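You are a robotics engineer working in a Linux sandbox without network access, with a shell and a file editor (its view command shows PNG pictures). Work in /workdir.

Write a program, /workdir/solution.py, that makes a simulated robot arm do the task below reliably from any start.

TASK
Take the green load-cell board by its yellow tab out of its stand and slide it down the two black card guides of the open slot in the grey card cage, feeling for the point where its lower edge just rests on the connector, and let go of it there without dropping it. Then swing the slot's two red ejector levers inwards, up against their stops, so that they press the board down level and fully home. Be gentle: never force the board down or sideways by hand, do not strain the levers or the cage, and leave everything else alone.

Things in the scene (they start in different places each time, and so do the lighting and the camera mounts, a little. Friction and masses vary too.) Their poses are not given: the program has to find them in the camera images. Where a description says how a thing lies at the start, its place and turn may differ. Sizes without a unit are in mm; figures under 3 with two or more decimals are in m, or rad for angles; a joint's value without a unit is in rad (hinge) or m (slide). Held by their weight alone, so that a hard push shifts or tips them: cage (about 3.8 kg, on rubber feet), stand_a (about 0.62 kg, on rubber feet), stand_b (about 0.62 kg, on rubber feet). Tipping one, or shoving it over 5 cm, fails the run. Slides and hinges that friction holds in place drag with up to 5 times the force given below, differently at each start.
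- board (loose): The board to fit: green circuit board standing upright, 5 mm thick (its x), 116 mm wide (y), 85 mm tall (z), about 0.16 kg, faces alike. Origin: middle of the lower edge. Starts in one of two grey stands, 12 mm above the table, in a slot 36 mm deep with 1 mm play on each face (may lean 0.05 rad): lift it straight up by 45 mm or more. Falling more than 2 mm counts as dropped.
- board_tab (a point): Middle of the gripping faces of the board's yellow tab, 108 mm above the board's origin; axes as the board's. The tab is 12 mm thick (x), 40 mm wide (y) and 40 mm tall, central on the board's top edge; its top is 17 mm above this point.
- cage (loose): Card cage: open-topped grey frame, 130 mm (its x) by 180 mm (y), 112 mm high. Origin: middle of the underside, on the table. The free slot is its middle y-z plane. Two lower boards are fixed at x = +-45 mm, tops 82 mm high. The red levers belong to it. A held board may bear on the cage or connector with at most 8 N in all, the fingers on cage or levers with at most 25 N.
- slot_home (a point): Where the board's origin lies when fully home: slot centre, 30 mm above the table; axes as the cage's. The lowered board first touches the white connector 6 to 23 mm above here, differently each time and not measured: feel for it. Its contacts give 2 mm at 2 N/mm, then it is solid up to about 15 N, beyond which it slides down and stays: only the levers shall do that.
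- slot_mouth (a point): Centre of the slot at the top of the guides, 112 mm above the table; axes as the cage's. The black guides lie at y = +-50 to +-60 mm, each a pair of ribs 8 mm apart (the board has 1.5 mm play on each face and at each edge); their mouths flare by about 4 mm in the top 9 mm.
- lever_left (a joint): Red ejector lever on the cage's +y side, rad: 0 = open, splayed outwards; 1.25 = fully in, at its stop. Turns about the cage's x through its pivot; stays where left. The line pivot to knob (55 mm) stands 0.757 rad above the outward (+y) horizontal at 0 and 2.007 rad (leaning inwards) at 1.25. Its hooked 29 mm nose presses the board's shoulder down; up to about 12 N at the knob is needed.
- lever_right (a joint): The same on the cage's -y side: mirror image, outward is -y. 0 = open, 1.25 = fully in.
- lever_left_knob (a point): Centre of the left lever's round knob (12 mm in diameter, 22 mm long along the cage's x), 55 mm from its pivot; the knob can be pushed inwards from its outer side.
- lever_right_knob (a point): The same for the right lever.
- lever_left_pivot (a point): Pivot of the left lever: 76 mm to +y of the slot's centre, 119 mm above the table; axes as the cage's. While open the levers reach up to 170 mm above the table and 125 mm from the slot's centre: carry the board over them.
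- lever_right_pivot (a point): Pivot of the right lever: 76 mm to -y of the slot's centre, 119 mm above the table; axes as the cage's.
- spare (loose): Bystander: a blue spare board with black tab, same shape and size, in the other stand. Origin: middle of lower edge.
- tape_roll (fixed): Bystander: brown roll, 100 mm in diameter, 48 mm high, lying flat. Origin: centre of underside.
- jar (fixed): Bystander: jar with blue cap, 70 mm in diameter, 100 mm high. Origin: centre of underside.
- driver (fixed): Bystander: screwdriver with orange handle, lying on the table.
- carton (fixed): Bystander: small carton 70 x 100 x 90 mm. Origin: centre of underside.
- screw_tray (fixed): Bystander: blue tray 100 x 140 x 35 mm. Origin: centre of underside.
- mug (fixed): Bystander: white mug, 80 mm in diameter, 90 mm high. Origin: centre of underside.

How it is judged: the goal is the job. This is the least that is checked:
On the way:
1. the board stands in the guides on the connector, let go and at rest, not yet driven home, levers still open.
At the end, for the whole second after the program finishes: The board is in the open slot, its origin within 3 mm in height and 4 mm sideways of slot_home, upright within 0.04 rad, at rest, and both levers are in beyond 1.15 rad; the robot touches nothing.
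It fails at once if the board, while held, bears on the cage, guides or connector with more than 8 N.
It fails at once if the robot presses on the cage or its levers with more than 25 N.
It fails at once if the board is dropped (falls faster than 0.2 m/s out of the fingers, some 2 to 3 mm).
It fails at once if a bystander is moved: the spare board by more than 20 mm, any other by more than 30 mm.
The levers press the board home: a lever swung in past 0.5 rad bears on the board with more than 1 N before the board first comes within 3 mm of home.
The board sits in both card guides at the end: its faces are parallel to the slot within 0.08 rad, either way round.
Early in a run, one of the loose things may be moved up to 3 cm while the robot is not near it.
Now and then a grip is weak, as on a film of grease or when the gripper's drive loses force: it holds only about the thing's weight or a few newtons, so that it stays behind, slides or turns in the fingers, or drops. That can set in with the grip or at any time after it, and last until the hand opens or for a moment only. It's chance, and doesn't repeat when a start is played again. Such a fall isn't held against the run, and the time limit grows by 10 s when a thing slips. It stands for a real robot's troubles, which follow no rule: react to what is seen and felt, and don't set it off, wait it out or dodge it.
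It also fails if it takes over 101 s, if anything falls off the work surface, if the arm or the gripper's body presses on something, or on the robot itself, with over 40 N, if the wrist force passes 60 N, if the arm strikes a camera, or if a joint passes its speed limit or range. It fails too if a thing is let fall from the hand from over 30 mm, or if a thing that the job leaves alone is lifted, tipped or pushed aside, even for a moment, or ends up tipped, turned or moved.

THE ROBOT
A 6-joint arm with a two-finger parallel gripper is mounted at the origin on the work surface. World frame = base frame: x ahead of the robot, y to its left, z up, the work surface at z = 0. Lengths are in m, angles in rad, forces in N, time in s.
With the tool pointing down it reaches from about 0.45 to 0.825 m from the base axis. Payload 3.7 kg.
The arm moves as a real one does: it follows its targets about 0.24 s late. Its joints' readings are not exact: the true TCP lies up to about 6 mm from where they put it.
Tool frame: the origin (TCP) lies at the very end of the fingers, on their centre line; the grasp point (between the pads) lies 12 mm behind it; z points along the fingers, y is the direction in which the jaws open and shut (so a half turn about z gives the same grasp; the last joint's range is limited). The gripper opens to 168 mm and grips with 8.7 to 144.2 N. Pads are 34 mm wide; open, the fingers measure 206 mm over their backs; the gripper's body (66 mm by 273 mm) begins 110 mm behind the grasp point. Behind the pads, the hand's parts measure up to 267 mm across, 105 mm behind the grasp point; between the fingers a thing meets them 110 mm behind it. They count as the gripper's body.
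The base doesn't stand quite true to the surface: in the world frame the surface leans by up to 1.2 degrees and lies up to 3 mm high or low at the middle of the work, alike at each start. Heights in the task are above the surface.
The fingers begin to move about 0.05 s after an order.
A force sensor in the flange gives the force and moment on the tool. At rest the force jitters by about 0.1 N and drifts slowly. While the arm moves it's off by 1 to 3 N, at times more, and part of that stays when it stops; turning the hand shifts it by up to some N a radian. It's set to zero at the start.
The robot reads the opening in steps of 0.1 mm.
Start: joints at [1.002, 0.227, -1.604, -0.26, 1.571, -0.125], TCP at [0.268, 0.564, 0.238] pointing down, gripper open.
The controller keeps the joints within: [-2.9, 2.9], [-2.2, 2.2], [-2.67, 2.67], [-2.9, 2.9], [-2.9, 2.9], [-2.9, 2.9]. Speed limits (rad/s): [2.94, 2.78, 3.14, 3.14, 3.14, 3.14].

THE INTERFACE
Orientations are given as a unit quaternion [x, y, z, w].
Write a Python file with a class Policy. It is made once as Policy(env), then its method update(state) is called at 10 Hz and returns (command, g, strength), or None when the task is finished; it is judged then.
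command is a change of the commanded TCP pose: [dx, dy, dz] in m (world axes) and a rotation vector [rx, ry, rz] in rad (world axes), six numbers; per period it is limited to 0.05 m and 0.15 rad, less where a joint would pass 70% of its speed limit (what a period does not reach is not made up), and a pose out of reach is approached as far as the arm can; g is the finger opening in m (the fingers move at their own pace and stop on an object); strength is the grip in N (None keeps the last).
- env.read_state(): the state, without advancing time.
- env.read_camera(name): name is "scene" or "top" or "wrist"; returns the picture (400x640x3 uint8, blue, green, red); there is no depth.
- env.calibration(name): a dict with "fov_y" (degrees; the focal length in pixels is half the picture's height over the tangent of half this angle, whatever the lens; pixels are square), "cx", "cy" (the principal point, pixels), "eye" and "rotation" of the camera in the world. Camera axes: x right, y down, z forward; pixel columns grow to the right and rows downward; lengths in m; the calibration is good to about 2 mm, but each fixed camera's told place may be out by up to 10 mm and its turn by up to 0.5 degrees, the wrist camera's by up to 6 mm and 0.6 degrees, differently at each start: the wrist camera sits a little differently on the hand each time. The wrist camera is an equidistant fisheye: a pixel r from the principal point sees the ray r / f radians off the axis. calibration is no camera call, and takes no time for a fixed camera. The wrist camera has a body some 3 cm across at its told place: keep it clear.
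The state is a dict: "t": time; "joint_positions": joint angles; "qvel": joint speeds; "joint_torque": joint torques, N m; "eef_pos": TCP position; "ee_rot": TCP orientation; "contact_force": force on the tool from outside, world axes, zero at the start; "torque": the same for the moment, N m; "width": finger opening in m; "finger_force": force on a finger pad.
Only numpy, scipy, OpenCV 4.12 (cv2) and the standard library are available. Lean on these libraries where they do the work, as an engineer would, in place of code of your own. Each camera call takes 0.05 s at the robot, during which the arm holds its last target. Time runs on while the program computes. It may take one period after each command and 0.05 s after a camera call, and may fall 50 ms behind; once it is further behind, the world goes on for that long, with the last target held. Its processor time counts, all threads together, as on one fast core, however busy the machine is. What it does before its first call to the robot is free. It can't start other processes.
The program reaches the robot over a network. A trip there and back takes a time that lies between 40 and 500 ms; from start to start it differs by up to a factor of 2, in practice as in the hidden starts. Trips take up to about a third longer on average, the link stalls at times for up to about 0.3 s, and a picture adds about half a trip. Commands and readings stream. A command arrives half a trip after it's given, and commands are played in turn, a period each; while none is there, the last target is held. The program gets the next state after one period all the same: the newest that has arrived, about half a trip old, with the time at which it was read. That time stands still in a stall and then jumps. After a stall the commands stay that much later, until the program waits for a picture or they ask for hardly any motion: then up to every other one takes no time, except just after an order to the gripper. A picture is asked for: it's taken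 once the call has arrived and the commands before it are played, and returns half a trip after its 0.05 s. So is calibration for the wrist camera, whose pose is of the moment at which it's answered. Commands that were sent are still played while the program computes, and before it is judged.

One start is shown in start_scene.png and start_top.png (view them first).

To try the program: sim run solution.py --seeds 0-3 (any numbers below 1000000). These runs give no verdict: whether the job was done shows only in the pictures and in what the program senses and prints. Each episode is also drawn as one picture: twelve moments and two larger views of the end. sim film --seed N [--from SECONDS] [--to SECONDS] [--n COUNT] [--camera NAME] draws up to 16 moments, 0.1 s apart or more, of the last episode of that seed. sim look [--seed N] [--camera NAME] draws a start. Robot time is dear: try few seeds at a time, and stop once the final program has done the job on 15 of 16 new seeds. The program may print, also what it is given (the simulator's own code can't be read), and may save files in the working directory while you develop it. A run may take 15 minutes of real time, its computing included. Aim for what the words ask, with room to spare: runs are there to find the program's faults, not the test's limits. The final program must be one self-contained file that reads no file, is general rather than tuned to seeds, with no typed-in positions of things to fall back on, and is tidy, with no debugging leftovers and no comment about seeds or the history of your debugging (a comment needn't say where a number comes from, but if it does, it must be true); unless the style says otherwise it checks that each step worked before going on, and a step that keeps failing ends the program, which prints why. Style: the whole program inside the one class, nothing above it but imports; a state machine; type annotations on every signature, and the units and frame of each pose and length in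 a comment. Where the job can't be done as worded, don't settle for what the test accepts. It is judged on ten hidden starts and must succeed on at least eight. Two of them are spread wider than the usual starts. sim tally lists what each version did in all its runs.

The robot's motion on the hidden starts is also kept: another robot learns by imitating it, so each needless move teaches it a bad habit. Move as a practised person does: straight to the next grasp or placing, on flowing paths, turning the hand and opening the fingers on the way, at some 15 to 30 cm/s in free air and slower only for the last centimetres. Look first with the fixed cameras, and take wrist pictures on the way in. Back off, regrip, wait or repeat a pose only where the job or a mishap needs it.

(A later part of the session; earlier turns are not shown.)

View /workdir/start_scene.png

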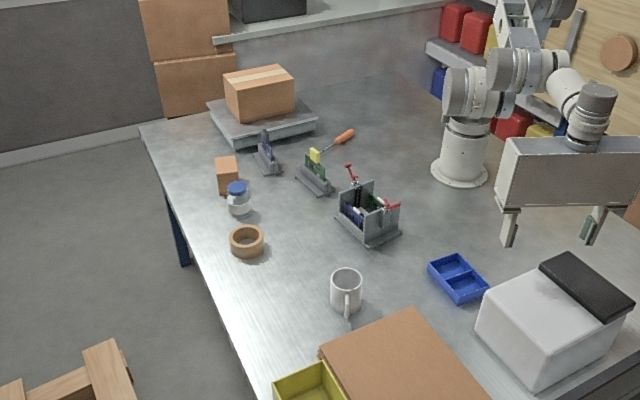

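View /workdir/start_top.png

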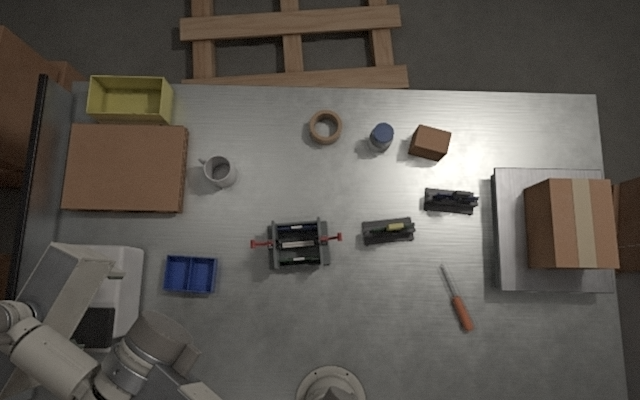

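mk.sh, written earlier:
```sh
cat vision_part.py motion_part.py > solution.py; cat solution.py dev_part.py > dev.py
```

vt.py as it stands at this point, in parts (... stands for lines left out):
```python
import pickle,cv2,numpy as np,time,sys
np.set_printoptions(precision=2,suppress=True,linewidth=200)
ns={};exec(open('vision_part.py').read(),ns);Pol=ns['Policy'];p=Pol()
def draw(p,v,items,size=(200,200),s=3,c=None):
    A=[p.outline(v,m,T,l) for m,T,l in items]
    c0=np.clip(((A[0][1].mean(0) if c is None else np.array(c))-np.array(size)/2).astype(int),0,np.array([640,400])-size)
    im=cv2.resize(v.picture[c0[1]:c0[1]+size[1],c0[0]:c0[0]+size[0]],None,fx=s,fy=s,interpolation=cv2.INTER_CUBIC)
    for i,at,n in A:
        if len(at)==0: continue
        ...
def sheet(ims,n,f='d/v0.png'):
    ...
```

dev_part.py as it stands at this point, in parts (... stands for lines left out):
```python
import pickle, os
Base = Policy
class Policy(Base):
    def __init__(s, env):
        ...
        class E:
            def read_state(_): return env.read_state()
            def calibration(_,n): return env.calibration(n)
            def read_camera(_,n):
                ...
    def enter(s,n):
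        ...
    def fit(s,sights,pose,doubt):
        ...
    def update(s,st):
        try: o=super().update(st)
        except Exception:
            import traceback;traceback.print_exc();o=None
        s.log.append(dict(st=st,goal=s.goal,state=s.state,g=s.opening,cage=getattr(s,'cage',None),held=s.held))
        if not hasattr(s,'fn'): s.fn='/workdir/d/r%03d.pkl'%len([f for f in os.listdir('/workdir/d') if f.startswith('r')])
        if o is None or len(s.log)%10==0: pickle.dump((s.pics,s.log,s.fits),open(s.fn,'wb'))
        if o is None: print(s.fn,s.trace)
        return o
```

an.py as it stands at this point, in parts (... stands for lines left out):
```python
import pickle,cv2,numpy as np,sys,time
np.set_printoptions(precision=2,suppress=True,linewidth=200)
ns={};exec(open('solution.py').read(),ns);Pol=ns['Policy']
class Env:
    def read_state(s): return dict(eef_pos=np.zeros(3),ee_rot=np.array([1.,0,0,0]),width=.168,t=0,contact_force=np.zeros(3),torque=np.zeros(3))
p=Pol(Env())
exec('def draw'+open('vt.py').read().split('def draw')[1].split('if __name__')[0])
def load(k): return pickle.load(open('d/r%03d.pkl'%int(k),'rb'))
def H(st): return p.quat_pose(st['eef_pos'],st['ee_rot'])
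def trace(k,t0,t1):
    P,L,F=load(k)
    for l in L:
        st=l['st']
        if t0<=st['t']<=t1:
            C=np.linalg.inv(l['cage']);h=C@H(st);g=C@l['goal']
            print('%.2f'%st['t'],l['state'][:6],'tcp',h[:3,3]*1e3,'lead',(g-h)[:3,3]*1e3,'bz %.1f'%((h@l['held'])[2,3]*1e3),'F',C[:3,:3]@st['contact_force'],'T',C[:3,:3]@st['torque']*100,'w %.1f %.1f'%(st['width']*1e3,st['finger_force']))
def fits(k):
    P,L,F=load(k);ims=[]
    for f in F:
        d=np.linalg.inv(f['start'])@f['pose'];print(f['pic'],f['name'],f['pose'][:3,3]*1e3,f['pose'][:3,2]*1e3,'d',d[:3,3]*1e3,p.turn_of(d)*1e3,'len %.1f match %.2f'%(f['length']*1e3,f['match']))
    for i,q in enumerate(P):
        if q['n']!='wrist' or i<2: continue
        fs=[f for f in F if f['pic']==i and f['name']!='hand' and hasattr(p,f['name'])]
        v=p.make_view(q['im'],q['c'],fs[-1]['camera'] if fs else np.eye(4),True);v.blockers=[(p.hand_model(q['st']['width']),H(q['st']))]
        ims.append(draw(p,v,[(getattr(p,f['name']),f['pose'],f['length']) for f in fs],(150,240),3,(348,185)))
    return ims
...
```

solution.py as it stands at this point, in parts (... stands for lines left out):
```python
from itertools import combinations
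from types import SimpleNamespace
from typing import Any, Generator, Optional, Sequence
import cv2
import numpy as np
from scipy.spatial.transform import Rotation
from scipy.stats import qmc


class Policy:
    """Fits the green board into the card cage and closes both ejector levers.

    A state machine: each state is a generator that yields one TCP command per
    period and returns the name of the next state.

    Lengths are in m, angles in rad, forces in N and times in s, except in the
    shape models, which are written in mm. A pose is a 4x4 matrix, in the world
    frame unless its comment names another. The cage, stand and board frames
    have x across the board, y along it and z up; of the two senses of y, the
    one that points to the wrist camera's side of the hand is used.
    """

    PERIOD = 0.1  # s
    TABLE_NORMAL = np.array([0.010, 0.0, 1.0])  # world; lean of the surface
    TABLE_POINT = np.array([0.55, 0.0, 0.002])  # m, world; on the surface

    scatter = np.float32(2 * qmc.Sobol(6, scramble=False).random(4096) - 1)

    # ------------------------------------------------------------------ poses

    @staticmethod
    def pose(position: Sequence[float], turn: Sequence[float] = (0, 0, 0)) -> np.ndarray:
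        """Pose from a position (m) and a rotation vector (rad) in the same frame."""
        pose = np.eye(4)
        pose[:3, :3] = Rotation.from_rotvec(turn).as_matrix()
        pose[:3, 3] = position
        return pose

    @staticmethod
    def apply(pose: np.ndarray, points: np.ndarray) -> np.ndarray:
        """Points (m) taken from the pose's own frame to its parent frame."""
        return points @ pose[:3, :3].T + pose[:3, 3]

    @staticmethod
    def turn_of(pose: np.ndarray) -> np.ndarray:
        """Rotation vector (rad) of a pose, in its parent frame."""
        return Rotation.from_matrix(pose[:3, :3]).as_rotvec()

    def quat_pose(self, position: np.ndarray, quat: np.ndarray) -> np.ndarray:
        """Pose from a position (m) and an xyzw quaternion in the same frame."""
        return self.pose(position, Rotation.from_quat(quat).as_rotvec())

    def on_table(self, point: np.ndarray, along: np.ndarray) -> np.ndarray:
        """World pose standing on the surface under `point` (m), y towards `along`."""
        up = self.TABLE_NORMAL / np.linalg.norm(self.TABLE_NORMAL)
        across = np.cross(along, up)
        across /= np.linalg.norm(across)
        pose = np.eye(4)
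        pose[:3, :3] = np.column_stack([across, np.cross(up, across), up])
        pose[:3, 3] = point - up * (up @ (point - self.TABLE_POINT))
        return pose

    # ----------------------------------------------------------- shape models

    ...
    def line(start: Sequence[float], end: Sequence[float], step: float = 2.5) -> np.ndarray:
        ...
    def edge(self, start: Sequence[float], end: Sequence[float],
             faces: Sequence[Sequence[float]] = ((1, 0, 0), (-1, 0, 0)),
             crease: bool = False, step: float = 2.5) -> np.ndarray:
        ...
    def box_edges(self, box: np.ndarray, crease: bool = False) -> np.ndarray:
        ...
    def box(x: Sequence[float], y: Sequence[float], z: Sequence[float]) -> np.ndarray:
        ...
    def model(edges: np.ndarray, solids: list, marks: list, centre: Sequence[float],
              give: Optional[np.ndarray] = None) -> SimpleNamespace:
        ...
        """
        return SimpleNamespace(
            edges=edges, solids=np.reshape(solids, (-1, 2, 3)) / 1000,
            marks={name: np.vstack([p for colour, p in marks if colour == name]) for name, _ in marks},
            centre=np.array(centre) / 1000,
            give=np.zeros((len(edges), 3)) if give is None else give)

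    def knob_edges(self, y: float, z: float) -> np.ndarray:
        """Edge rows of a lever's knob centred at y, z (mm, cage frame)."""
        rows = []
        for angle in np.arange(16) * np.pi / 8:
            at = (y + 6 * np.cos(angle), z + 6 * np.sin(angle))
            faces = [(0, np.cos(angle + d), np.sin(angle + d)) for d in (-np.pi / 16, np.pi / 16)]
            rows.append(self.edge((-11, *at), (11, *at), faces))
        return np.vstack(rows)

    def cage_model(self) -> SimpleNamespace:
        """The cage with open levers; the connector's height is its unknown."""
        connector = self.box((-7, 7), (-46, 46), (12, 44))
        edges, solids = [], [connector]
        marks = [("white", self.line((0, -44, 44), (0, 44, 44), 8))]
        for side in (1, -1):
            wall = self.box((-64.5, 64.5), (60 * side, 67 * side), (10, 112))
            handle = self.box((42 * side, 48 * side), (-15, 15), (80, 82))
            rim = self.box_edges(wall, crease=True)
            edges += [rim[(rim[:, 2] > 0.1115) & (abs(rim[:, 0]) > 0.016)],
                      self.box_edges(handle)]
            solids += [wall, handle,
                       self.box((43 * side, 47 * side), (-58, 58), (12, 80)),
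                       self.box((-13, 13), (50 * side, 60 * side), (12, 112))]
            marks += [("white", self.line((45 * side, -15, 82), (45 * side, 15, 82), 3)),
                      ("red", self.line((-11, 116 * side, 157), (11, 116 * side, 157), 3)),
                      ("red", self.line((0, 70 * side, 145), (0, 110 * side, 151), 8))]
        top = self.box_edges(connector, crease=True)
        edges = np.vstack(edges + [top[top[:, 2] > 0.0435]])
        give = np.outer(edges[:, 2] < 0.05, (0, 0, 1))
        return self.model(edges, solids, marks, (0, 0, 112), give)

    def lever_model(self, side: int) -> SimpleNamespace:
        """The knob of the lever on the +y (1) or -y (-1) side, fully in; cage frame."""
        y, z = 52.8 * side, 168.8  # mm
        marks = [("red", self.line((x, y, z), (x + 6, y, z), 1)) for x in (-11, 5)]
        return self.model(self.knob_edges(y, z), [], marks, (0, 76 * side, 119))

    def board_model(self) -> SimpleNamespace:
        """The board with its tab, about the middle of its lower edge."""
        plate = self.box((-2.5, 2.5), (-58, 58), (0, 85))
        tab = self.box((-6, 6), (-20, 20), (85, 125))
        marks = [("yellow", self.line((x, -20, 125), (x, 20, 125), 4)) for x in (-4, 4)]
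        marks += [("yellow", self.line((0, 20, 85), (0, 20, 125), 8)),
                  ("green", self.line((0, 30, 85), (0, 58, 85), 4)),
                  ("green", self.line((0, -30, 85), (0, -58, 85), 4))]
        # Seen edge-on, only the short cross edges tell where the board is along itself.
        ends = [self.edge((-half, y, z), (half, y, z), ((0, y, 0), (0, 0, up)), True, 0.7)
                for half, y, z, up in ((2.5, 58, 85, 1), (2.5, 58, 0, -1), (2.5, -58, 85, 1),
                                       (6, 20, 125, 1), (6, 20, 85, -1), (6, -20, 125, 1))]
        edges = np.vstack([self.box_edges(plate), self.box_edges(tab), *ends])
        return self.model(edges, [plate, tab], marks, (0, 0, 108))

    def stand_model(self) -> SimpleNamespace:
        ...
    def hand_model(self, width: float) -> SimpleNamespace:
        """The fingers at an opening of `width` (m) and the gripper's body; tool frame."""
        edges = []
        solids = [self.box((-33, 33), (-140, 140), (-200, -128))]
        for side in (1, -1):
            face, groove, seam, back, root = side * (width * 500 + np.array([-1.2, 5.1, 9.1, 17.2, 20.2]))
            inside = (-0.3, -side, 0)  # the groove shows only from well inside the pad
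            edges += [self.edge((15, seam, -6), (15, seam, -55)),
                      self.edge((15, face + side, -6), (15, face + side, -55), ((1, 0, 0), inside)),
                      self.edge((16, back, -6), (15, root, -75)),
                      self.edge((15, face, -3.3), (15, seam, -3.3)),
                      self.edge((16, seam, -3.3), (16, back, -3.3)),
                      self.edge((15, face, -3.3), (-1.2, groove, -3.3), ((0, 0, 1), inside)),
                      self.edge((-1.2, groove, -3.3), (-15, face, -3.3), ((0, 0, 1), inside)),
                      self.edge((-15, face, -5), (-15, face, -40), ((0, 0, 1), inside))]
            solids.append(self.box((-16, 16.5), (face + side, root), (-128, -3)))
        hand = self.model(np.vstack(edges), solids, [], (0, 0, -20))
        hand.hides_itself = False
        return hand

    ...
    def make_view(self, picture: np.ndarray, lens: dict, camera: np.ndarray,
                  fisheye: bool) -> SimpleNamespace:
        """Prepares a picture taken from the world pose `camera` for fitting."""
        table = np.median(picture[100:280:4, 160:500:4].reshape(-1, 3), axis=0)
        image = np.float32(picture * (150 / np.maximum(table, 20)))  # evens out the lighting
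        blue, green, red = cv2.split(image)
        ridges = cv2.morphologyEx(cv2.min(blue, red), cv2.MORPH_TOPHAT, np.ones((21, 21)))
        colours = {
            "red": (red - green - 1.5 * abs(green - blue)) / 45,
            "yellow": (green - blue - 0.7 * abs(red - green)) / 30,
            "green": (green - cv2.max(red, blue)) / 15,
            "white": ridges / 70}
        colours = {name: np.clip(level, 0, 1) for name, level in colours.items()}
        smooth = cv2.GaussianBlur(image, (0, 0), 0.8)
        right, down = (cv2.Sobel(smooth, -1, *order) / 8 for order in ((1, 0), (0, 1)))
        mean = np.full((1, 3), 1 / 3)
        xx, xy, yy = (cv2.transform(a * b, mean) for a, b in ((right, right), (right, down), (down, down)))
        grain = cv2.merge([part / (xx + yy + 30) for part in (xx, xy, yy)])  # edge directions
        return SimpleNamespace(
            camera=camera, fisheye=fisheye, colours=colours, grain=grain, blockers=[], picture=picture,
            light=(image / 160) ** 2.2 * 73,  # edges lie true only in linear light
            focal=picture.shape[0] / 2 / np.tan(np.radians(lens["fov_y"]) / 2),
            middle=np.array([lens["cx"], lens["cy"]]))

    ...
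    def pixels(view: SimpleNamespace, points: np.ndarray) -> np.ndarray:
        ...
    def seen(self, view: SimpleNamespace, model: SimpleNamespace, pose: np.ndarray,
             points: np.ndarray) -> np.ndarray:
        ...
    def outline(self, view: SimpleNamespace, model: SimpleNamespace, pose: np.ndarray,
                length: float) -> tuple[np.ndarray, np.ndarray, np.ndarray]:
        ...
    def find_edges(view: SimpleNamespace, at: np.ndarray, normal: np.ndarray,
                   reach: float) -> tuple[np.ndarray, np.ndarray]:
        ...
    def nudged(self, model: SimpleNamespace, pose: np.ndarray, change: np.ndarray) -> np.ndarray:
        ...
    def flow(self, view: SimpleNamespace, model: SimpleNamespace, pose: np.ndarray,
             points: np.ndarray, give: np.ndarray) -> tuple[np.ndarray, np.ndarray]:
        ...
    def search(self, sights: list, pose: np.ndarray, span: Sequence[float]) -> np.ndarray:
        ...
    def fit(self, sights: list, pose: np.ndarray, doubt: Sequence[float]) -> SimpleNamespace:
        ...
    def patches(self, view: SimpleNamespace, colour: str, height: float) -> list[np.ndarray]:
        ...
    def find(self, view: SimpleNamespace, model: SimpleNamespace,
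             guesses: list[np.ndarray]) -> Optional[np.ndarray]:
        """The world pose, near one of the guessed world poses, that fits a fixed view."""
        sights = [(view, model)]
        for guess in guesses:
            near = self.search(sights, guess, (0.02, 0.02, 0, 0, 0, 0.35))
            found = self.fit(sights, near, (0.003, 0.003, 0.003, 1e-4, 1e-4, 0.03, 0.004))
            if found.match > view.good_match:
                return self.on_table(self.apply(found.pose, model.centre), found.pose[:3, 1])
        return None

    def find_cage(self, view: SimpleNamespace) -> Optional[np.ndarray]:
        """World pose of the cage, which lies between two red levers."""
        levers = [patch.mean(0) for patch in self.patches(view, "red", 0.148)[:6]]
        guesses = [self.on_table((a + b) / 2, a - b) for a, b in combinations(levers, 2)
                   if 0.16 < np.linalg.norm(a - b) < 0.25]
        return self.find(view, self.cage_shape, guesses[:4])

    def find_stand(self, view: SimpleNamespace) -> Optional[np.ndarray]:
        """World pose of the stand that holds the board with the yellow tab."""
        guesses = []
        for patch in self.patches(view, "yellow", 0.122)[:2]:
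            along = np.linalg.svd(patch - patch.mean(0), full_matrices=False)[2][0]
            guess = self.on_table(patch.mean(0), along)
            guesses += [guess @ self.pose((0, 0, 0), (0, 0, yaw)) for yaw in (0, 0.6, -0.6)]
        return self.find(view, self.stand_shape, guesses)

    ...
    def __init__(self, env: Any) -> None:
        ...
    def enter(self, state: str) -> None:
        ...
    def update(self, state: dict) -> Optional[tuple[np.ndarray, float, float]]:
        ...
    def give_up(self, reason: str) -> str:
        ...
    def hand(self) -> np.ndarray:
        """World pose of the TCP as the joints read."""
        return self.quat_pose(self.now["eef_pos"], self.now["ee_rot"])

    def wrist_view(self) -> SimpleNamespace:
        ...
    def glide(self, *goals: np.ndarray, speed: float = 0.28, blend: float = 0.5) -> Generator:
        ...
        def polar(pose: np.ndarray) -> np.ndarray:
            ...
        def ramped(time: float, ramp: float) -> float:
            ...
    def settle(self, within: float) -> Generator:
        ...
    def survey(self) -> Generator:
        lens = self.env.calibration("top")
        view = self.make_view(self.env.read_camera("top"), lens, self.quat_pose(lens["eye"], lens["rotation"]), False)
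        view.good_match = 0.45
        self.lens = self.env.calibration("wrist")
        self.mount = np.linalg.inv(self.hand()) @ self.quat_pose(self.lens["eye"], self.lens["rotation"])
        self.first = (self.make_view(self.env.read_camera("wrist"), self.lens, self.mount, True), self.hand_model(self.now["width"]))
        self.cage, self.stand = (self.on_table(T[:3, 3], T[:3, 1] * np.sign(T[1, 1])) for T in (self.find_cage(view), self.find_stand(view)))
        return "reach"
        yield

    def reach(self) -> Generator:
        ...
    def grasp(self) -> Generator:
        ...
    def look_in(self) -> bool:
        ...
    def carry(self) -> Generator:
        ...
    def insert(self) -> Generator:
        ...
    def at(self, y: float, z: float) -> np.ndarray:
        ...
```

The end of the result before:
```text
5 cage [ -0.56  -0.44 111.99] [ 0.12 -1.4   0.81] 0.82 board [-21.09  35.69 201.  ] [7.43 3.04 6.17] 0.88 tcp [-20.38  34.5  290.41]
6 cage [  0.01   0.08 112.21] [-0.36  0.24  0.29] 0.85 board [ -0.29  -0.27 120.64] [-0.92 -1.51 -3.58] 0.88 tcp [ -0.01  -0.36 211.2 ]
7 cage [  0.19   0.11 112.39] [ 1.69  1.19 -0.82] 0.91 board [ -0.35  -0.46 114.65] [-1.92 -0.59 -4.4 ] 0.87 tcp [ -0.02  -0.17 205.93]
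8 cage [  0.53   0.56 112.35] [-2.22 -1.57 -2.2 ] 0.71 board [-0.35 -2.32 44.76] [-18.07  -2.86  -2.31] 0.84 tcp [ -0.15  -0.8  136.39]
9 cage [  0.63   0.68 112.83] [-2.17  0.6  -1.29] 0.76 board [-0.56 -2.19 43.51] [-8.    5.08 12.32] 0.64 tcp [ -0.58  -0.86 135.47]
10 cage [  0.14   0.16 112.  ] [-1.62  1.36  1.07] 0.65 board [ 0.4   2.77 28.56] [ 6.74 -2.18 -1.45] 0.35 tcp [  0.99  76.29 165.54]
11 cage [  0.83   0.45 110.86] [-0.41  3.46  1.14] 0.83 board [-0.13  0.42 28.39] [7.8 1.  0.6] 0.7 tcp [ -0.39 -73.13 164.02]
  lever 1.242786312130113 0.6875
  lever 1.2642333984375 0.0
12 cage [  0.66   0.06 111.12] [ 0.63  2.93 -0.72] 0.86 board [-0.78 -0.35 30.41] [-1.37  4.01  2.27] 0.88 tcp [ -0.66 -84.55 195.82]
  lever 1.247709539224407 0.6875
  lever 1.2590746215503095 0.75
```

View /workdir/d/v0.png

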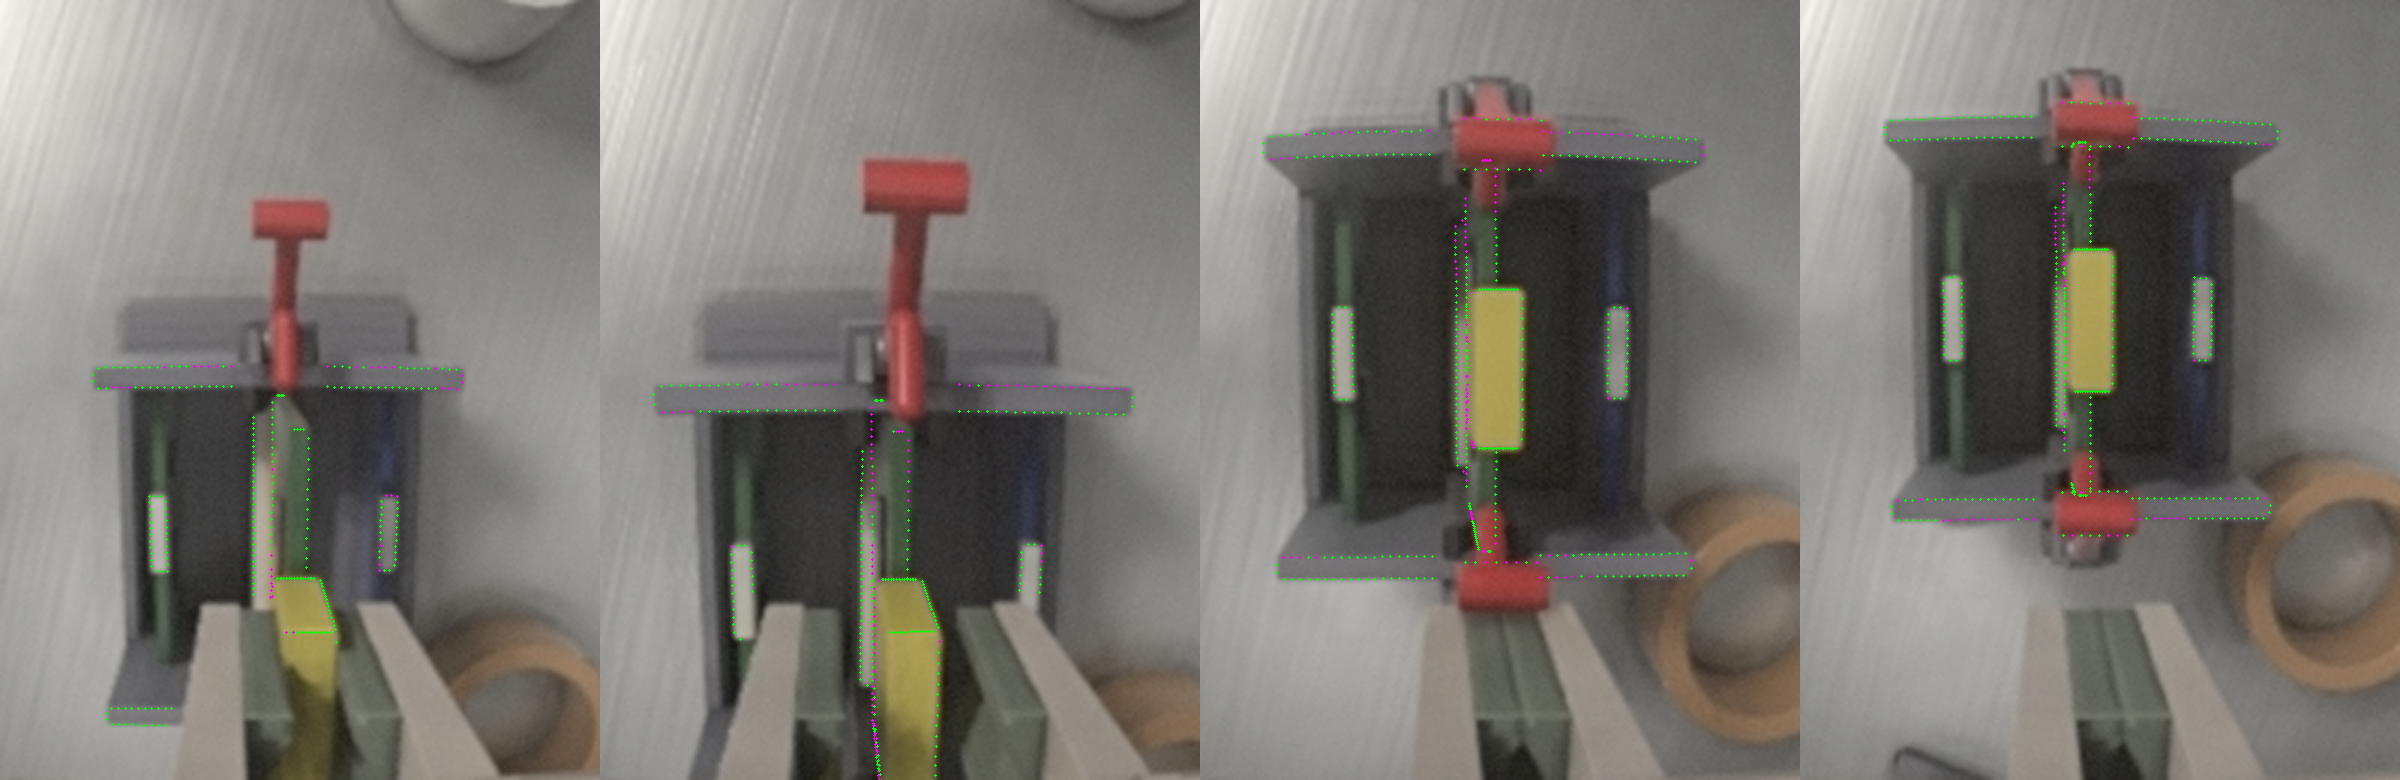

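```bash
cd /workdir; cat > solution.py <<'E'
from itertools import combinations
from types import SimpleNamespace
from typing import Any, Generator, Optional, Sequence

import cv2
import numpy as np
from scipy.spatial.transform import Rotation
from scipy.stats import qmc


class Policy:
    """Fits the green board into the card cage and closes both ejector levers.

    A state machine. Each state is a generator that yields one commanded TCP
    pose per period and returns the name of the next state:

        survey -> approach -> grasp -> carry -> align -> lower -> release
               -> swing (once for each lever) -> inspect -> done

    Things are located by fitting the edges of simple shape models to pictures.
    Board and slot are measured in the same wrist picture, so that the errors
    of the joint readings and of the camera mount cancel.

    Lengths are in m, angles in rad, forces in N and times in s; only the shape
    models are written in mm. A pose is a 4x4 matrix, in the world frame unless
    its comment names another. The cage, stand and board frames have x across
    the board, y along it and z up; of the two senses of y, the one that points
    to the wrist camera's side of the hand is used.
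    """

    PERIOD = 0.1  # s
    TRIES = 5  # failures of one state that end the program
    TABLE_NORMAL = np.array([0.010, 0.0, 1.0])  # world; the surface's lean, as measured
    TABLE_POINT = np.array([0.55, 0.0, 0.002])  # m, world; on the surface, as measured

    # Heights of the board's lower edge (m), in the stand's or the cage's frame.
    IN_STAND = 0.012
    CARRY = 0.200  # clears the open levers even if the tab has slid in the fingers
    HOVER = 0.119
    MOUTH = 0.112
    CONNECTOR = (0.036, 0.053)  # lowest and highest first touch
    HOME = 0.030

    TAB = 0.012  # m, thickness
    GRIP_FORCE, FIRM_GRIP_FORCE = 25.0, 60.0  # N
    SENSOR_TO_EDGE = 0.35  # m, along tool z; from the force sensor to the board's lower edge

    PIVOT = (0.076, 0.119)  # m, cage frame; outward distance and height
    LEVER = 0.055  # m, pivot to knob
    LEVER_OPEN, LEVER_SWING = 0.757, 1.25  # rad; above the outward horizontal, and travel
    KNOB_TO_TCP = 0.0225  # m, along cage y, while the fingers' side touches the knob
    OVER_LEVERS = 0.187  # m, cage frame; TCP height that clears the tab and the knobs
    ARM_STIFFNESS = 4500.0  # N/m, sideways

    def __init__(self, env: Any) -> None:
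        self.scatter = np.float32(2 * qmc.Sobol(6, scramble=False).random(4096) - 1)
        self.cage_shape = self.cage_model()
        self.stand_shape = self.stand_model()
        self.board_shape = self.board_model()
        # Tool in the board's frame (m): jaws across the tab, tips 6 mm above the shoulders.
        self.grip = self.pose((0, 0, 0.091), np.array([1, 1, 0]) * np.pi / np.sqrt(2))
        self.held = np.linalg.inv(self.grip)  # pose of the board in the tool frame
        self.cage: Optional[np.ndarray] = None  # world pose
        self.stand: Optional[np.ndarray] = None  # world pose
        self.margin = 0.003  # m, cage z; how far the board's height may be misjudged
        self.dodges: list[float] = []  # m, cage y; shifts to try when an edge catches
        self.to_swing = [(1, 0.0), (-1, 0.0)]  # levers: side (sign of cage y), angle (rad)
        self.stop_force = 8.0  # N, least push that shows a lever to be at its stop
        self.failures: dict[str, int] = {}

        self.env = env
        self.lens = env.calibration("wrist")
        self.now = env.read_state()
        self.goal = self.hand()  # commanded world pose of the TCP
        # Pose of the wrist camera in the tool frame; corrected once the fingers are seen.
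        self.mount = np.linalg.inv(self.goal) @ self.quat_pose(self.lens["eye"], self.lens["rotation"])
        self.finger_sights: list = []
        self.unloaded = self.now  # a state read at rest, with nothing touched
        self.opening, self.strength = self.now["width"], self.GRIP_FORCE  # m, N
        self.enter("survey")

    # ---------------------------------------------------------- state machine

    def update(self, state: dict) -> Optional[tuple[np.ndarray, float, float]]:
        """Runs the current state for one period."""
        self.now = state
        while self.steps is not None:
            try:
                goal = next(self.steps)  # world pose of the TCP
            except StopIteration as finished:
                self.enter(finished.value)
                continue
            command = np.r_[goal[:3, 3] - self.goal[:3, 3], self.turn_between(self.goal, goal)]
            self.goal = goal
            return command, self.opening, self.strength
        return None

    def enter(self, state: str) -> None:
        """Starts a state; "done" and "stopped" end the program."""
        self.state = state
        self.steps = None if state in ("done", "stopped") else getattr(self, state)()

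    def retry(self, state: str, reason: str) -> str:
        """The state to go on from after a failure, unless the step keeps failing."""
        self.failures[self.state] = self.failures.get(self.state, 0) + 1
        if self.failures[self.state] >= self.TRIES:
            return self.give_up(f"{reason}, {self.TRIES} times over")
        print(f"In '{self.state}': {reason}; going on from '{state}'.")
        return state

    def give_up(self, reason: str) -> str:
        """Says why the job cannot be finished."""
        print(f"Stopped in '{self.state}': {reason}.")
        return "stopped"

    def survey(self) -> Generator:
        """Finds cage and board with the fixed cameras, before the arm moves."""
        for camera, least_match in (("top", 0.45), ("scene", 0.6)):
            if self.cage is None or self.stand is None:
                view = self.fixed_view(camera)
                if self.cage is None:
                    self.cage = self.find_cage(view, least_match)
                if self.stand is None:
                    self.stand = self.find_stand(view, least_match)
        if self.cage is None or self.stand is None:
            yield self.goal
            return self.retry("survey", "the cage or the board is not seen")
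        self.choose_senses()
        self.finger_sights = [self.finger_sight(self.wrist_view())]
        return "approach"

    def approach(self) -> Generator:
        """Goes to just above the tab and measures the stand with the wrist camera."""
        self.opening = 0.05
        over = self.stand @ self.pose((0, 0, self.IN_STAND + 0.075)) @ self.grip
        if np.linalg.norm((over - self.goal)[:2, 3]) > 0.05:
            yield from self.glide(self.pose((0, 0, 0.04)) @ over, over, blend=1.0)
        else:
            yield from self.glide(over)
        yield from self.settle(0.001)
        view = self.wrist_view()
        if self.finger_sights and not self.correct_mount(view):
            return self.retry("approach", "the fingers are not recognised in the wrist picture")
        found = self.locate(view, self.stand_shape, self.stand)
        if found.match < 0.45:
            return self.retry("approach", "the board is not seen in its stand")
        self.stand = found.pose
        return "grasp"

    def grasp(self) -> Generator:
        """Comes down over the tab and closes on it."""
        board = self.stand @ self.pose((0, 0, self.IN_STAND))
        self.opening = 0.034
        yield from self.glide(board @ self.pose((0, 0, 0.055)) @ self.grip, board @ self.grip,
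                              speed=0.15, blend=0.7)
        yield from self.settle(0.003)
        self.opening = 0.0
        for _ in range(12):
            yield self.goal
            if self.holding() and self.squeezing():
                self.held = np.linalg.inv(self.hand()) @ board
                self.held[1, 3] = 0  # the pads centre the tab
                self.held[:3, :3] = self.grip[:3, :3].T
                return "carry"
        self.opening = 0.05
        yield from self.wait(3)
        return self.retry("approach", "the fingers have no firm hold of the tab")

    def carry(self) -> Generator:
        """Lifts the board out, takes it over the slot and down to the guides' mouth."""
        lifted = self.pose((0, 0, self.CARRY)) @ self.grip  # tool in stand or cage frame
        for goal in self.glide(self.stand @ lifted, self.cage @ lifted, speed=0.25, blend=0.33):
            if not self.holding():
                if np.linalg.norm(self.local(self.stand, self.hand())[:2]) > 0.02:
                    return self.give_up("the board fell on the way to the cage")
                return self.retry("approach", "the board slipped and stayed in its stand")
            yield goal
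        yield from self.settle(0.001)
        if not any(self.look_at_slot() for _ in range(self.TRIES)):
            return self.give_up("the board in the hand or the cage below it is not seen")
        yield from self.glide(self.holding_at(0.18), self.holding_at(self.HOVER + self.margin - 0.003),
                              speed=0.15)
        return "align"

    def align(self) -> Generator:
        """Measures the board against the slot from close by, and lines them up."""
        yield from self.settle(0.0004)
        if not self.holding():
            return "release"
        if not self.look_at_slot():
            return self.retry("align", "the board in the hand or the slot is not seen")
        self.unloaded = self.now
        if self.edge_height(self.hand()) < self.MOUTH - self.margin:
            return "lower"
        dodge = self.dodges.pop(0) if self.dodges else 0.0  # m, cage y
        lined_up = self.holding_at(self.MOUTH + self.margin, dodge)
        lined_up[:2, 3] += (self.goal - self.hand())[:2, 3]  # m, world; what the arm falls short
        shift = np.linalg.norm((lined_up - self.goal)[:2, 3])  # m, world
        yield from self.glide(lined_up, speed=0.02)
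        if shift > 0.001:
            yield from self.settle(0.0004)
        return "lower"

    def lower(self) -> Generator:
        """Slides the board down the guides until it is felt to rest on the connector.

        It creeps where an edge may catch on the mouth and where the connector
        may be, and gives way to any push from the side.
        """
        axes = self.cage[:3, :3]
        low, high = self.CONNECTOR[0] - self.margin, self.CONNECTOR[1] + self.margin  # m, cage z
        entered = self.MOUTH - self.margin - 0.001  # m, cage z
        lifts = [0.0] * 8  # N, cage z; recent forces, to follow the sensor's drift
        squeezing, read_at = self.squeezing(), -1.0
        while self.edge_height(self.hand()) > low:
            if not self.holding():
                return "release"
            if squeezing and not self.squeezing():
                return self.retry("align", "the grip went weak")
            if self.now["t"] == read_at:  # the link has stalled: do not go on blind
                yield self.goal
                continue
            read_at = self.now["t"]
            force, moment = self.load()
            height, aim = self.edge_height(self.hand()), self.edge_height(self.goal)  # m, cage z
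            drift = np.median(lifts[-16:-4])
            lifts.append(force[2])
            side = np.array([-moment[1], moment[0]]) / self.SENSOR_TO_EDGE  # N, cage x and y
            rise = force[2] - drift
            caught = height > entered and rise > 0.7 and abs(moment[0]) > 0.04
            if caught or rise > (2.5 if high < height < entered else 1.3) or np.hypot(*side) > 3:
                if height > high:
                    return (yield from self.back_off(force, moment))
                yield self.shifted(self.goal, axes @ (0, 0, height - aim - 0.0004))
                felt = []
                for _ in range(4):
                    yield self.goal
                    felt.append(self.load()[0][2] - drift)
                if np.mean(felt[-2:]) > 0.9:
                    return "release"
                continue
            if aim > entered:
                step = 0.00025  # m per period
            else:
                step = np.clip(min(0.5 * (entered - aim), 0.3 * (aim - high)), 0.0003, 0.004)
            give = 0.00004 * (side - np.clip(side, -0.3, 0.3))  # m, cage x and y
            yield self.shifted(self.goal, axes @ np.r_[give, -step])
        return "release"

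    def back_off(self, force: np.ndarray, moment: np.ndarray) -> Generator:
        """Eases off an obstacle met with this force (N) and moment (N m), cage axes."""
        height = self.edge_height(self.hand())  # m, cage z
        at_mouth = height > self.MOUTH - self.margin - 0.002
        if at_mouth and not self.dodges:
            away = -np.sign(moment[0] - 0.5 * self.SENSOR_TO_EDGE * force[1])  # from the caught corner
            self.dodges = [away * shift for shift in (0.0012, -0.0012, 0.0024, -0.0024)]
        rise = height - self.edge_height(self.goal) + (0.005 if at_mouth else 0.001)  # m, cage z
        yield self.shifted(self.goal, self.cage[:3, 2] * rise)
        yield from self.wait(4)
        return self.retry("align", "the board met something above the connector")

    def release(self) -> Generator:
        """Lets go and checks that the board stands in the guides."""
        self.opening = 0.032
        yield from self.wait(3)
        view = self.wrist_view()
        self.unloaded = self.now
        board = self.board_in_slot(view, np.mean(self.CONNECTOR), 0.014)
        if board is None:
            return self.retry("release", "the board is not seen standing in the slot")
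        return "swing"

    def swing(self) -> Generator:
        """Pushes the next lever in with the side of the closed fingers, up to its stop.

        The fingers follow the knob's arc and give way across the push, so that
        they neither drag the cage up nor strain the lever.
        """
        side, angle = self.to_swing.pop(0)
        out = self.finger_out(angle) + 0.008  # m, outward along cage y
        here = self.local(self.cage, self.goal)  # m, cage frame
        for goal in self.glide(self.tool_at(0, here[1], self.OVER_LEVERS),
                               self.tool_at(0, side * out, self.OVER_LEVERS),
                               self.tool_at(0, side * out, self.finger_height(out)), blend=0.38):
            if abs(self.local(self.cage, self.hand())[1]) > 0.04:  # clear of the tab
                self.opening = 0.0
            yield goal

        stop = self.finger_out(self.LEVER_SWING)  # m, outward along cage y
        give = np.zeros(3)  # m, cage axes
        track = []  # (time, how far out the fingers are)
        step, at_stop = 0.0, False
        while True:
            if track and self.now["t"] == track[-1][0]:  # the link has stalled
                yield self.goal
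                continue
            force, _ = self.load()
            push, reached = side * force[1], side * self.local(self.cage, self.hand())[1]
            track.append((self.now["t"], reached))
            then, before = track[-3:][0]
            halted = len(track) > 3 and before - reached < 0.0012 * (self.now["t"] - then)
            if reached < stop + 0.005 and halted and push > self.stop_force:
                at_stop = True
                break
            if push > 15 or np.linalg.norm(force) > 19 or reached < stop - 0.008:
                at_stop = abs(reached - stop) < 0.005
                break
            expected = out + max(push, 0) / self.ARM_STIFFNESS  # m, outward; where the fingers get
            step = min(np.clip(0.3 * (expected - stop - 0.003), 0.00028, 0.003), step + 0.001)
            out -= step
            give[0] += 0.00003 * (force[0] - np.clip(force[0], -1, 1))
            give[2] += 0.00003 * (force[2] - np.clip(force[2], -1, 0.5 * abs(push) + 1))
            give = np.clip(give, -0.003, 0.003)
            yield self.tool_at(give[0], side * out, self.finger_height(expected - step) + give[2])

        height = self.local(self.cage, self.goal)[2]  # m, cage z
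        for clear in (0.001, 0.004, 0.006):  # m, outward; unloads the knob before rising
            yield self.tool_at(give[0], side * (reached + clear), height)
        if not at_stop:
            self.to_swing.clear()
        return "swing" if self.to_swing else "inspect"

    def inspect(self) -> Generator:
        """Rises clear and checks that both levers are in and the board is home."""
        yield from self.glide(self.tool_at(0, -0.085, 0.195) if self.local(self.cage, self.goal)[1] < 0
                              else self.tool_at(0, 0.085, 0.195), speed=0.15)
        if self.local(self.cage, self.goal)[1] > 0:
            yield from self.glide(self.tool_at(0, -0.085, 0.195))
        yield from self.settle(0.001)
        view = self.wrist_view()
        self.unloaded = self.now
        found = self.locate(view, self.cage_shape, self.cage)
        if found.match < 0.45:
            return self.retry("inspect", "the cage is not seen")
        self.cage = found.pose
        angles = [(side, self.lever_angle(view, side)) for side in (1, -1)]
        self.to_swing = [lever for lever in angles if lever[1] < self.LEVER_SWING - 0.05]
        if self.to_swing:
            self.stop_force = 13.0
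            return self.retry("swing", "a lever is short of its stop")
        board = self.board_in_slot(view, self.HOME, 0.006)
        if board is None or abs(board[2] - self.HOME) > 0.004:
            return self.retry("inspect", "the board is not seen to be home")
        print(f"Done: board {1000 * (board[2] - self.HOME):+.1f} mm from home, "
              f"levers at {angles[0][1]:.2f} and {angles[1][1]:.2f} rad.")
        return "done"

    # ----------------------------------------------------------------- motion

    def glide(self, *goals: np.ndarray, speed: float = 0.28, blend: float = 0.5) -> Generator:
        """Flows through world poses of the TCP at up to `speed` (m/s).

        Each leg overlaps the one before by the share `blend`, which rounds the
        corners. Legs bend around the base, to keep within the arm's reach.
        """
        start = last = self.goal
        legs, end, previous = [], 0.0, 0.0
        for goal in goals:
            turn = self.turn_between(last, goal)
            length = np.linalg.norm((goal - last)[:3, 3])  # m
            cruise = max(length / speed, np.linalg.norm(turn), 0.25)  # s; turns at up to 1 rad/s
            ramp = min(cruise, 0.6)  # s
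            begin = end - blend * min(previous, cruise + ramp)
            legs.append((begin, cruise, ramp, self.polar(goal) - self.polar(last), turn))
            last, end, previous = goal, begin + cruise + ramp, cruise + ramp
        for time in np.linspace(0, end, int(np.ceil(end / self.PERIOD)) + 1)[1:]:
            place, pose = self.polar(start), start.copy()
            for begin, cruise, ramp, shift, turn in legs:
                share = (self.eased(time - begin, ramp) - self.eased(time - begin - cruise, ramp)) / cruise
                place += share * shift
                pose[:3, :3] = Rotation.from_rotvec(share * turn).as_matrix() @ pose[:3, :3]
            pose[:3, 3] = place[0] * np.cos(place[1]), place[0] * np.sin(place[1]), place[2]
            yield pose

    @staticmethod
    def eased(time: float, ramp: float) -> float:
        """Way covered after `time` (s) when easing up to unit speed over `ramp` (s)."""
        part = np.clip(time / ramp, 0, 1)
        return ramp * part ** 3 * (1 - part / 2) + max(time - ramp, 0)

    def settle(self, creep: float) -> Generator:
        """Lets the arm catch up, until it moves less than `creep` (m) in a period."""
        for _ in range(15):
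            before = self.now
            yield self.goal
            moved = np.linalg.norm(self.now["eef_pos"] - before["eef_pos"])  # m, world
            away = np.linalg.norm(self.now["eef_pos"] - self.goal[:3, 3])  # m, world
            if self.now["t"] - before["t"] > 0.05 and moved < creep and away < 0.0015 + creep:
                return

    def wait(self, periods: int) -> Generator:
        """Holds the commanded pose."""
        for _ in range(periods):
            yield self.goal

    def choose_senses(self) -> None:
        """Picks the senses of the stand's and cage's y that turn the hand the least."""
        half_turn = self.pose((0, 0, 0), (0, 0, np.pi))
        options = []
        for stand in (self.stand, self.stand @ half_turn):
            for cage in (self.cage, self.cage @ half_turn):
                last, joint = self.goal, self.now["joint_positions"][5]
                effort = 0.0  # rad
                for pose in (stand @ self.grip, cage @ self.grip):
                    turn = self.turn_between(last, pose)[2]
                    joint += self.polar(pose)[1] - self.polar(last)[1] - turn
                    effort += abs(turn) + 100 * max(abs(joint) - 2.7, 0)  # last joint's range
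                    last = pose
                options.append((effort, len(options), stand, cage))
        _, _, self.stand, self.cage = min(options)

    def holding_at(self, height: float, along: float = 0.0) -> np.ndarray:
        """World pose of the TCP that puts the board's origin at this cage z and y (m)."""
        return self.cage @ self.pose((0, along, height)) @ np.linalg.inv(self.held)

    def tool_at(self, x: float, y: float, z: float) -> np.ndarray:
        """World pose of the TCP at a point (m, cage frame), jaws across the slot."""
        return self.cage @ self.pose((x, y, z), self.turn_between(np.eye(4), self.grip))

    def finger_out(self, angle: float) -> float:
        """How far outward (m, cage y) the TCP is when it pushes a lever at `angle`."""
        return self.PIVOT[0] + self.LEVER * np.cos(self.LEVER_OPEN + angle) + self.KNOB_TO_TCP

    def finger_height(self, out: float) -> float:
        """TCP height (m, cage z) for pushing a knob from `out` (m, outward along cage y).

        The tips start well below the knob's centre and rise as it rolls on them.
        """
        cosine = (out - self.KNOB_TO_TCP - self.PIVOT[0]) / self.LEVER
        lean = np.arccos(np.clip(cosine, -0.6, np.cos(self.LEVER_OPEN)))  # rad
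        below = np.interp(lean - self.LEVER_OPEN, (0, 0.45, 1.25), (0.0105, 0.0075, 0.0045))  # m
        return self.PIVOT[1] + self.LEVER * np.sin(lean) - below

    # ---------------------------------------------------------------- sensing

    def hand(self) -> np.ndarray:
        """World pose of the TCP as the joints read."""
        return self.quat_pose(self.now["eef_pos"], self.now["ee_rot"])

    def holding(self) -> bool:
        """Whether the fingers stand a tab's thickness apart."""
        return abs(self.now["width"] - self.TAB) < 0.003

    def squeezing(self) -> bool:
        """Whether the fingers grip with about the force ordered."""
        return self.now["finger_force"] > 0.6 * self.GRIP_FORCE

    def load(self) -> tuple[np.ndarray, np.ndarray]:
        """Force (N) and moment (N m) of contacts on the tool, cage axes."""
        force, moment = (self.now[key] - self.unloaded[key] for key in ("contact_force", "torque"))
        return force @ self.cage[:3, :3], moment @ self.cage[:3, :3]

    def edge_height(self, hand: np.ndarray) -> float:
        """Height (m, cage z) of the board's lower edge for a world pose of the TCP."""
        return self.local(self.cage, hand @ self.held)[2]

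    def fixed_view(self, camera: str) -> SimpleNamespace:
        """A picture from a fixed camera."""
        lens = self.env.calibration(camera)
        pose = self.quat_pose(lens["eye"], lens["rotation"])  # world
        return self.make_view(self.env.read_camera(camera), lens, pose, fisheye=False)

    def wrist_view(self) -> SimpleNamespace:
        """A picture from the wrist camera, with the hand blocking part of it."""
        picture = self.env.read_camera("wrist")
        self.now = self.env.read_state()
        view = self.make_view(picture, self.lens, self.hand() @ self.mount, fisheye=True)
        view.blockers = [(self.hand_model(self.now["width"]), self.hand())]
        return view

    def finger_sight(self, view: SimpleNamespace) -> tuple[SimpleNamespace, SimpleNamespace]:
        """A wrist view taken to the tool frame, paired with the fingers' model."""
        in_tool = SimpleNamespace(**{**vars(view), "camera": self.mount, "blockers": []})
        return in_tool, view.blockers[0][0]

    def correct_mount(self, view: SimpleNamespace) -> bool:
        """Corrects the camera's mount from where the fingers appear at two openings."""
        sights = self.finger_sights + [self.finger_sight(view)]
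        near = self.search(sights, np.eye(4), (0.009, 0.009, 0.007, 0, 0, 0.012))
        found = self.fit(sights, near, (0.002, 0.002, 0.002, 0.002, 0.002, 0.004, 1e-4))
        if found.match < 0.4:
            return False
        self.mount = np.linalg.inv(found.pose) @ self.mount
        view.camera = self.hand() @ self.mount
        self.finger_sights = []
        return True

    def locate(self, view: SimpleNamespace, model: SimpleNamespace, last: np.ndarray) -> SimpleNamespace:
        """Fits a thing on the table that is within 5 cm of its `last` world pose."""
        sights = [(view, model)]
        doubt = (0.003, 0.003, 0.003, 0.005, 0.005, 0.02, 0.004)
        found = self.fit(sights, last, doubt)
        if found.match > 0.7:
            return found
        moved = self.fit(sights, self.search(sights, last, (0.05, 0.05, 0.004, 0, 0, 0.15)), doubt)
        return moved if moved.match > found.match else found

    def look_at_slot(self) -> bool:
        """Measures the board in the hand and the cage below it; whether both are seen."""
        view = self.wrist_view()
        hand = self.hand()
        sights = [(view, self.board_shape)]
        if self.edge_height(hand) < self.MOUTH:
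            view.blockers.append((self.cage_shape, self.cage))
        board = self.fit(sights, hand @ self.held, (0.0005, 0.001, 0.001, 0.005, 0.005, 0.004, 1e-4))
        if board.match < 0.75:
            lowered = self.nudged(self.board_shape, hand @ self.held, np.array([0, 0, -0.014, 0, 0, 0]))
            near = self.search(sights, lowered, (0.0005, 0.005, 0.018, 0.2, 0, 0))
            slid = self.fit(sights, near, (0.0005, 0.002, 0.004, 0.03, 0.005, 0.004, 1e-4))
            if slid.match > board.match + 0.1:
                print("The board has slid in the fingers; allowing for it.")
                board, self.margin, self.strength = slid, 0.006, self.FIRM_GRIP_FORCE
        view.blockers[1:] = [(self.board_shape, board.pose)]
        cage = self.locate(view, self.cage_shape, self.cage)
        if board.match < 0.4 or cage.match < 0.45:
            return False
        self.held, self.cage = np.linalg.inv(hand) @ board.pose, cage.pose
        return True

    def board_in_slot(self, view: SimpleNamespace, height: float, span: float) -> Optional[np.ndarray]:
        """The board's origin (m, cage frame), if it stands in the slot at cage z `height` +- `span`."""
        view.blockers[1:] = [(self.cage_shape, self.cage)]
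        sights = [(view, self.board_shape)]
        near = self.search(sights, self.cage @ self.pose((0, 0, height)), (0.004, 0.004, span, 0, 0, 0))
        found = self.fit(sights, near, (0.002, 0.002, 0.003, 0.01, 0.015, 0.01, 1e-4))
        origin = self.local(self.cage, found.pose)
        return origin if found.match > 0.4 and np.all(abs(origin[:2]) < 0.006) else None

    def lever_angle(self, view: SimpleNamespace, side: int) -> float:
        """Angle (rad) of the lever on the +y (1) or -y (-1) side of the cage."""
        angles = np.arange(0, self.LEVER_SWING + 0.1, 0.02)
        redness = []
        for angle in angles:
            knob = self.lever_model(side, angle).marks["red"]  # m, cage frame
            at = self.pixels(view, self.apply(np.linalg.inv(view.camera) @ self.cage, knob))
            redness.append(cv2.remap(view.colours["red"], np.float32([at]), None, cv2.INTER_LINEAR).mean())
        rough = np.median(angles[np.array(redness) >= 0.9 * max(redness)])
        found = self.fit([(view, self.lever_model(side, rough))], self.cage, (1e-4,) * 3 + (0.05,) + (1e-4,) * 3)
        return rough + side * self.turn_between(self.cage, found.pose) @ self.cage[:3, 0]

E
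python3 - <<'E'
s=open('vision_part.py').read()
v=s[s.index("    # ------------------------------------------------------------------ poses"):]
a=v.index('    @staticmethod\n    def turn_of');b=v.index('    def quat_pose')
v=v[:a]+'''    @staticmethod
    def local(frame: np.ndarray, pose: np.ndarray) -> np.ndarray:
        """Origin (m) of a world pose in the frame of another."""
        return (pose - frame)[:3, 3] @ frame[:3, :3]

    @staticmethod
    def polar(pose: np.ndarray) -> np.ndarray:
        """Radius (m), bearing (rad) and height (m) of a world pose about the base."""
        x, y, z = pose[:3, 3]
        return np.array([np.hypot(x, y), np.arctan2(y, x), z])

    @staticmethod
    def turn_between(start: np.ndarray, end: np.ndarray) -> np.ndarray:
        """Rotation vector (rad) from one pose to another, in their parent's axes."""
        return Rotation.from_matrix(end[:3, :3] @ start[:3, :3].T).as_rotvec()

    def shifted(self, pose: np.ndarray, shift: np.ndarray) -> np.ndarray:
        """A world pose moved by `shift` (m, world axes)."""
        return self.pose(shift) @ pose

'''+v[b:]
a=v.index('    def knob_edges');b=v.index('    def cage_model');v=v[:a]+v[b:]
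a=v.index('    def lever_model');b=v.index('    def board_model')
v=v[:a]+'''    def lever_model(self, side: int, angle: float) -> SimpleNamespace:
        """The knob of the lever on the +y (1) or -y (-1) side at `angle` (rad); cage frame."""
        pivot = 1000 * np.array(self.PIVOT) * (side, 1)  # mm, y and z
        lean = self.LEVER_OPEN + angle
        knob = pivot + 1000 * self.LEVER * np.array([side * np.cos(lean), np.sin(lean)])  # mm, y and z
        edges = []
        for around in np.arange(16) * np.pi / 8:
            at = knob + 6 * np.array([np.cos(around), np.sin(around)])
            faces = [(0, np.cos(around + d), np.sin(around + d)) for d in (-np.pi / 16, np.pi / 16)]
            edges.append(self.edge((-11, *at), (11, *at), faces))
        return self.model(np.vstack(edges), [], [], (0, *pivot))

'''+v[b:]
v=v.replace('''            solids.append(self.box((-16, 16.5), (face + side, root), (-128, -3)))''','''            solids += [self.box((-15, 15), (face + side, seam), (-66, -3)),
                       self.box((-16, 16), (seam, root), (-128, -3))]''')
v=v.replace('''self.box((-13, 13), (50 * side, 60 * side), (12, 112))]''','''self.box((-13, 13), (50 * side, 60 * side), (12, 112)),
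                       self.box((-4, 4), (62 * side, 90 * side), (130, 152))]''')
v=v.replace("guesses: list[np.ndarray]) -> Opt","guesses: list[np.ndarray], least_match: float) -> Opt").replace("view.good_match","least_match")
v=v.replace("def find_cage(self, view: SimpleNamespace)","def find_cage(self, view: SimpleNamespace, least_match: float)").replace("def find_stand(self, view: SimpleNamespace)","def find_stand(self, view: SimpleNamespace, least_match: float)").replace("guesses[:4])","guesses[:4], least_match)").replace("self.stand_shape, guesses)","self.stand_shape, guesses, least_match)")
v=v.replace(" picture=picture,","")
s=open('solution.py').read()
a=s.index("        angles = np.arange(0, self.LEVER_SWING");b=s.index("        found = self.fit([(view, self.lever_model")
s=s[:a]+'''        angles = np.arange(0, self.LEVER_SWING + 0.2, 0.02)
        lean = self.LEVER_OPEN + angles[:, None]
        knobs = np.stack(np.broadcast_arrays(  # m, cage frame; points near the knob's ends
            np.array([-0.009, -0.007, 0.007, 0.009]),
            side * (self.PIVOT[0] + self.LEVER * np.cos(lean)),
            self.PIVOT[1] + self.LEVER * np.sin(lean)), axis=-1)
        at = self.pixels(view, self.apply(np.linalg.inv(view.camera) @ self.cage, knobs))
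        redness = cv2.remap(view.colours["red"], np.float32(at), None, cv2.INTER_LINEAR).mean(1)
        rough = np.median(angles[redness >= 0.8 * redness.max()])
'''+s[b:]
open('solution.py','w').write(s+v)
d=open('dev_part.py').read()
d=d.replace("s.log.append(dict(st=st,","s.log.append(dict(st=s.now,unl=s.unloaded,")
open('dev_part.py','w').write(d)
a=open('an.py').read()
a=a.replace("class Env:\n","class Env:\n    def calibration(s,n): return dict(eye=np.zeros(3),rotation=np.array([1.,0,0,0]))\n")
a=a.replace("p=Pol(Env())","p=Pol(Env());p.turn_of=lambda T:p.turn_between(np.eye(4),T);_mv=p.make_view\ndef mv(im,*a,**k):\n    v=_mv(im,*a,**k);v.picture=im;return v\np.make_view=mv")
a=a.replace("C[:3,:3]@st['contact_force']","C[:3,:3]@(st['contact_force']-l['unl']['contact_force'])").replace("C[:3,:3]@st['torque']","C[:3,:3]@(st['torque']-l['unl']['torque'])").replace("if t0<=st['t']<=t1:","if t0<=st['t']<=t1 and l['cage'] is not None:")
a=a.replace("f['name'],f['pose'][:3,3]","f['name'][:5],f['pose'][:3,3]").replace("p.make_view(q['im'],q['c'],fs","p.make_view(q['im'],q['c'],fs").replace("if q['n']!='wrist' or i<2: continue","if q['n']!='wrist' or q['state']=='survey': continue").replace("and hasattr(p,f['name'])]","and hasattr(p,f['name'])];fs=list({f['name']:f for f in sorted(fs,key=lambda f:f['match'])}.values())")
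open('an.py','w').write(a)
E
rm vision_part.py motion_part.py; echo 'cat solution.py dev_part.py > dev.py' > mk.sh; sh mk.sh; sim run dev.py --seeds 0,24
```

```text
seed 0: ran (76.93 s, 0.77 s of it while the program computed)
  peaks (forces smoothed over 0.04 s; joint_speed as a share of its limit): {'wrist_N': 18.14, 'joint_speed': 0.32}
  printed:
    In 'inspect': a lever is short of its stop; going on from 'swing'.
    In 'inspect': a lever is short of its stop; going on from 'swing'.
    In 'inspect': a lever is short of its stop; going on from 'swing'.
    In 'inspect': a lever is short of its stop; going on from 'swing'.
    Stopped in 'inspect': a lever is short of its stop, 5 times over.
    /workdir/d/r002.pkl  survey@0.1 approach@0.8 grasp@4.8 carry@6.5 align@11.3 lower@12.6 release@23.6 swing@24.4 inspect@29.1 swing@31.8 inspect@40.8 swing@43.4 swing@49.5 inspect@57.1 swing@58.5 inspect@65.6 swing@67.0 inspect@74.1 stopped@75.5
seed 24: ran (41.37 s, 0.66 s of it while the program computed)
  peaks (forces smoothed over 0.04 s; joint_speed as a share of its limit): {'wrist_N': 18.08, 'joint_speed': 0.23}
  printed:
    Done: board +0.9 mm from home, levers at 1.26 and 1.26 rad.
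    /workdir/d/r002.pkl  survey@0.1 approach@0.8 grasp@5.2 carry@7.0 align@12.4 lower@13.9 release@24.1 swing@24.7 swing@31.4 inspect@38.6 done@39.8
seed 0 drawn, picture: /workdir/pics/film_8_0.png
seed 24 drawn, picture: /workdir/pics/film_8_24.png
2 run
```

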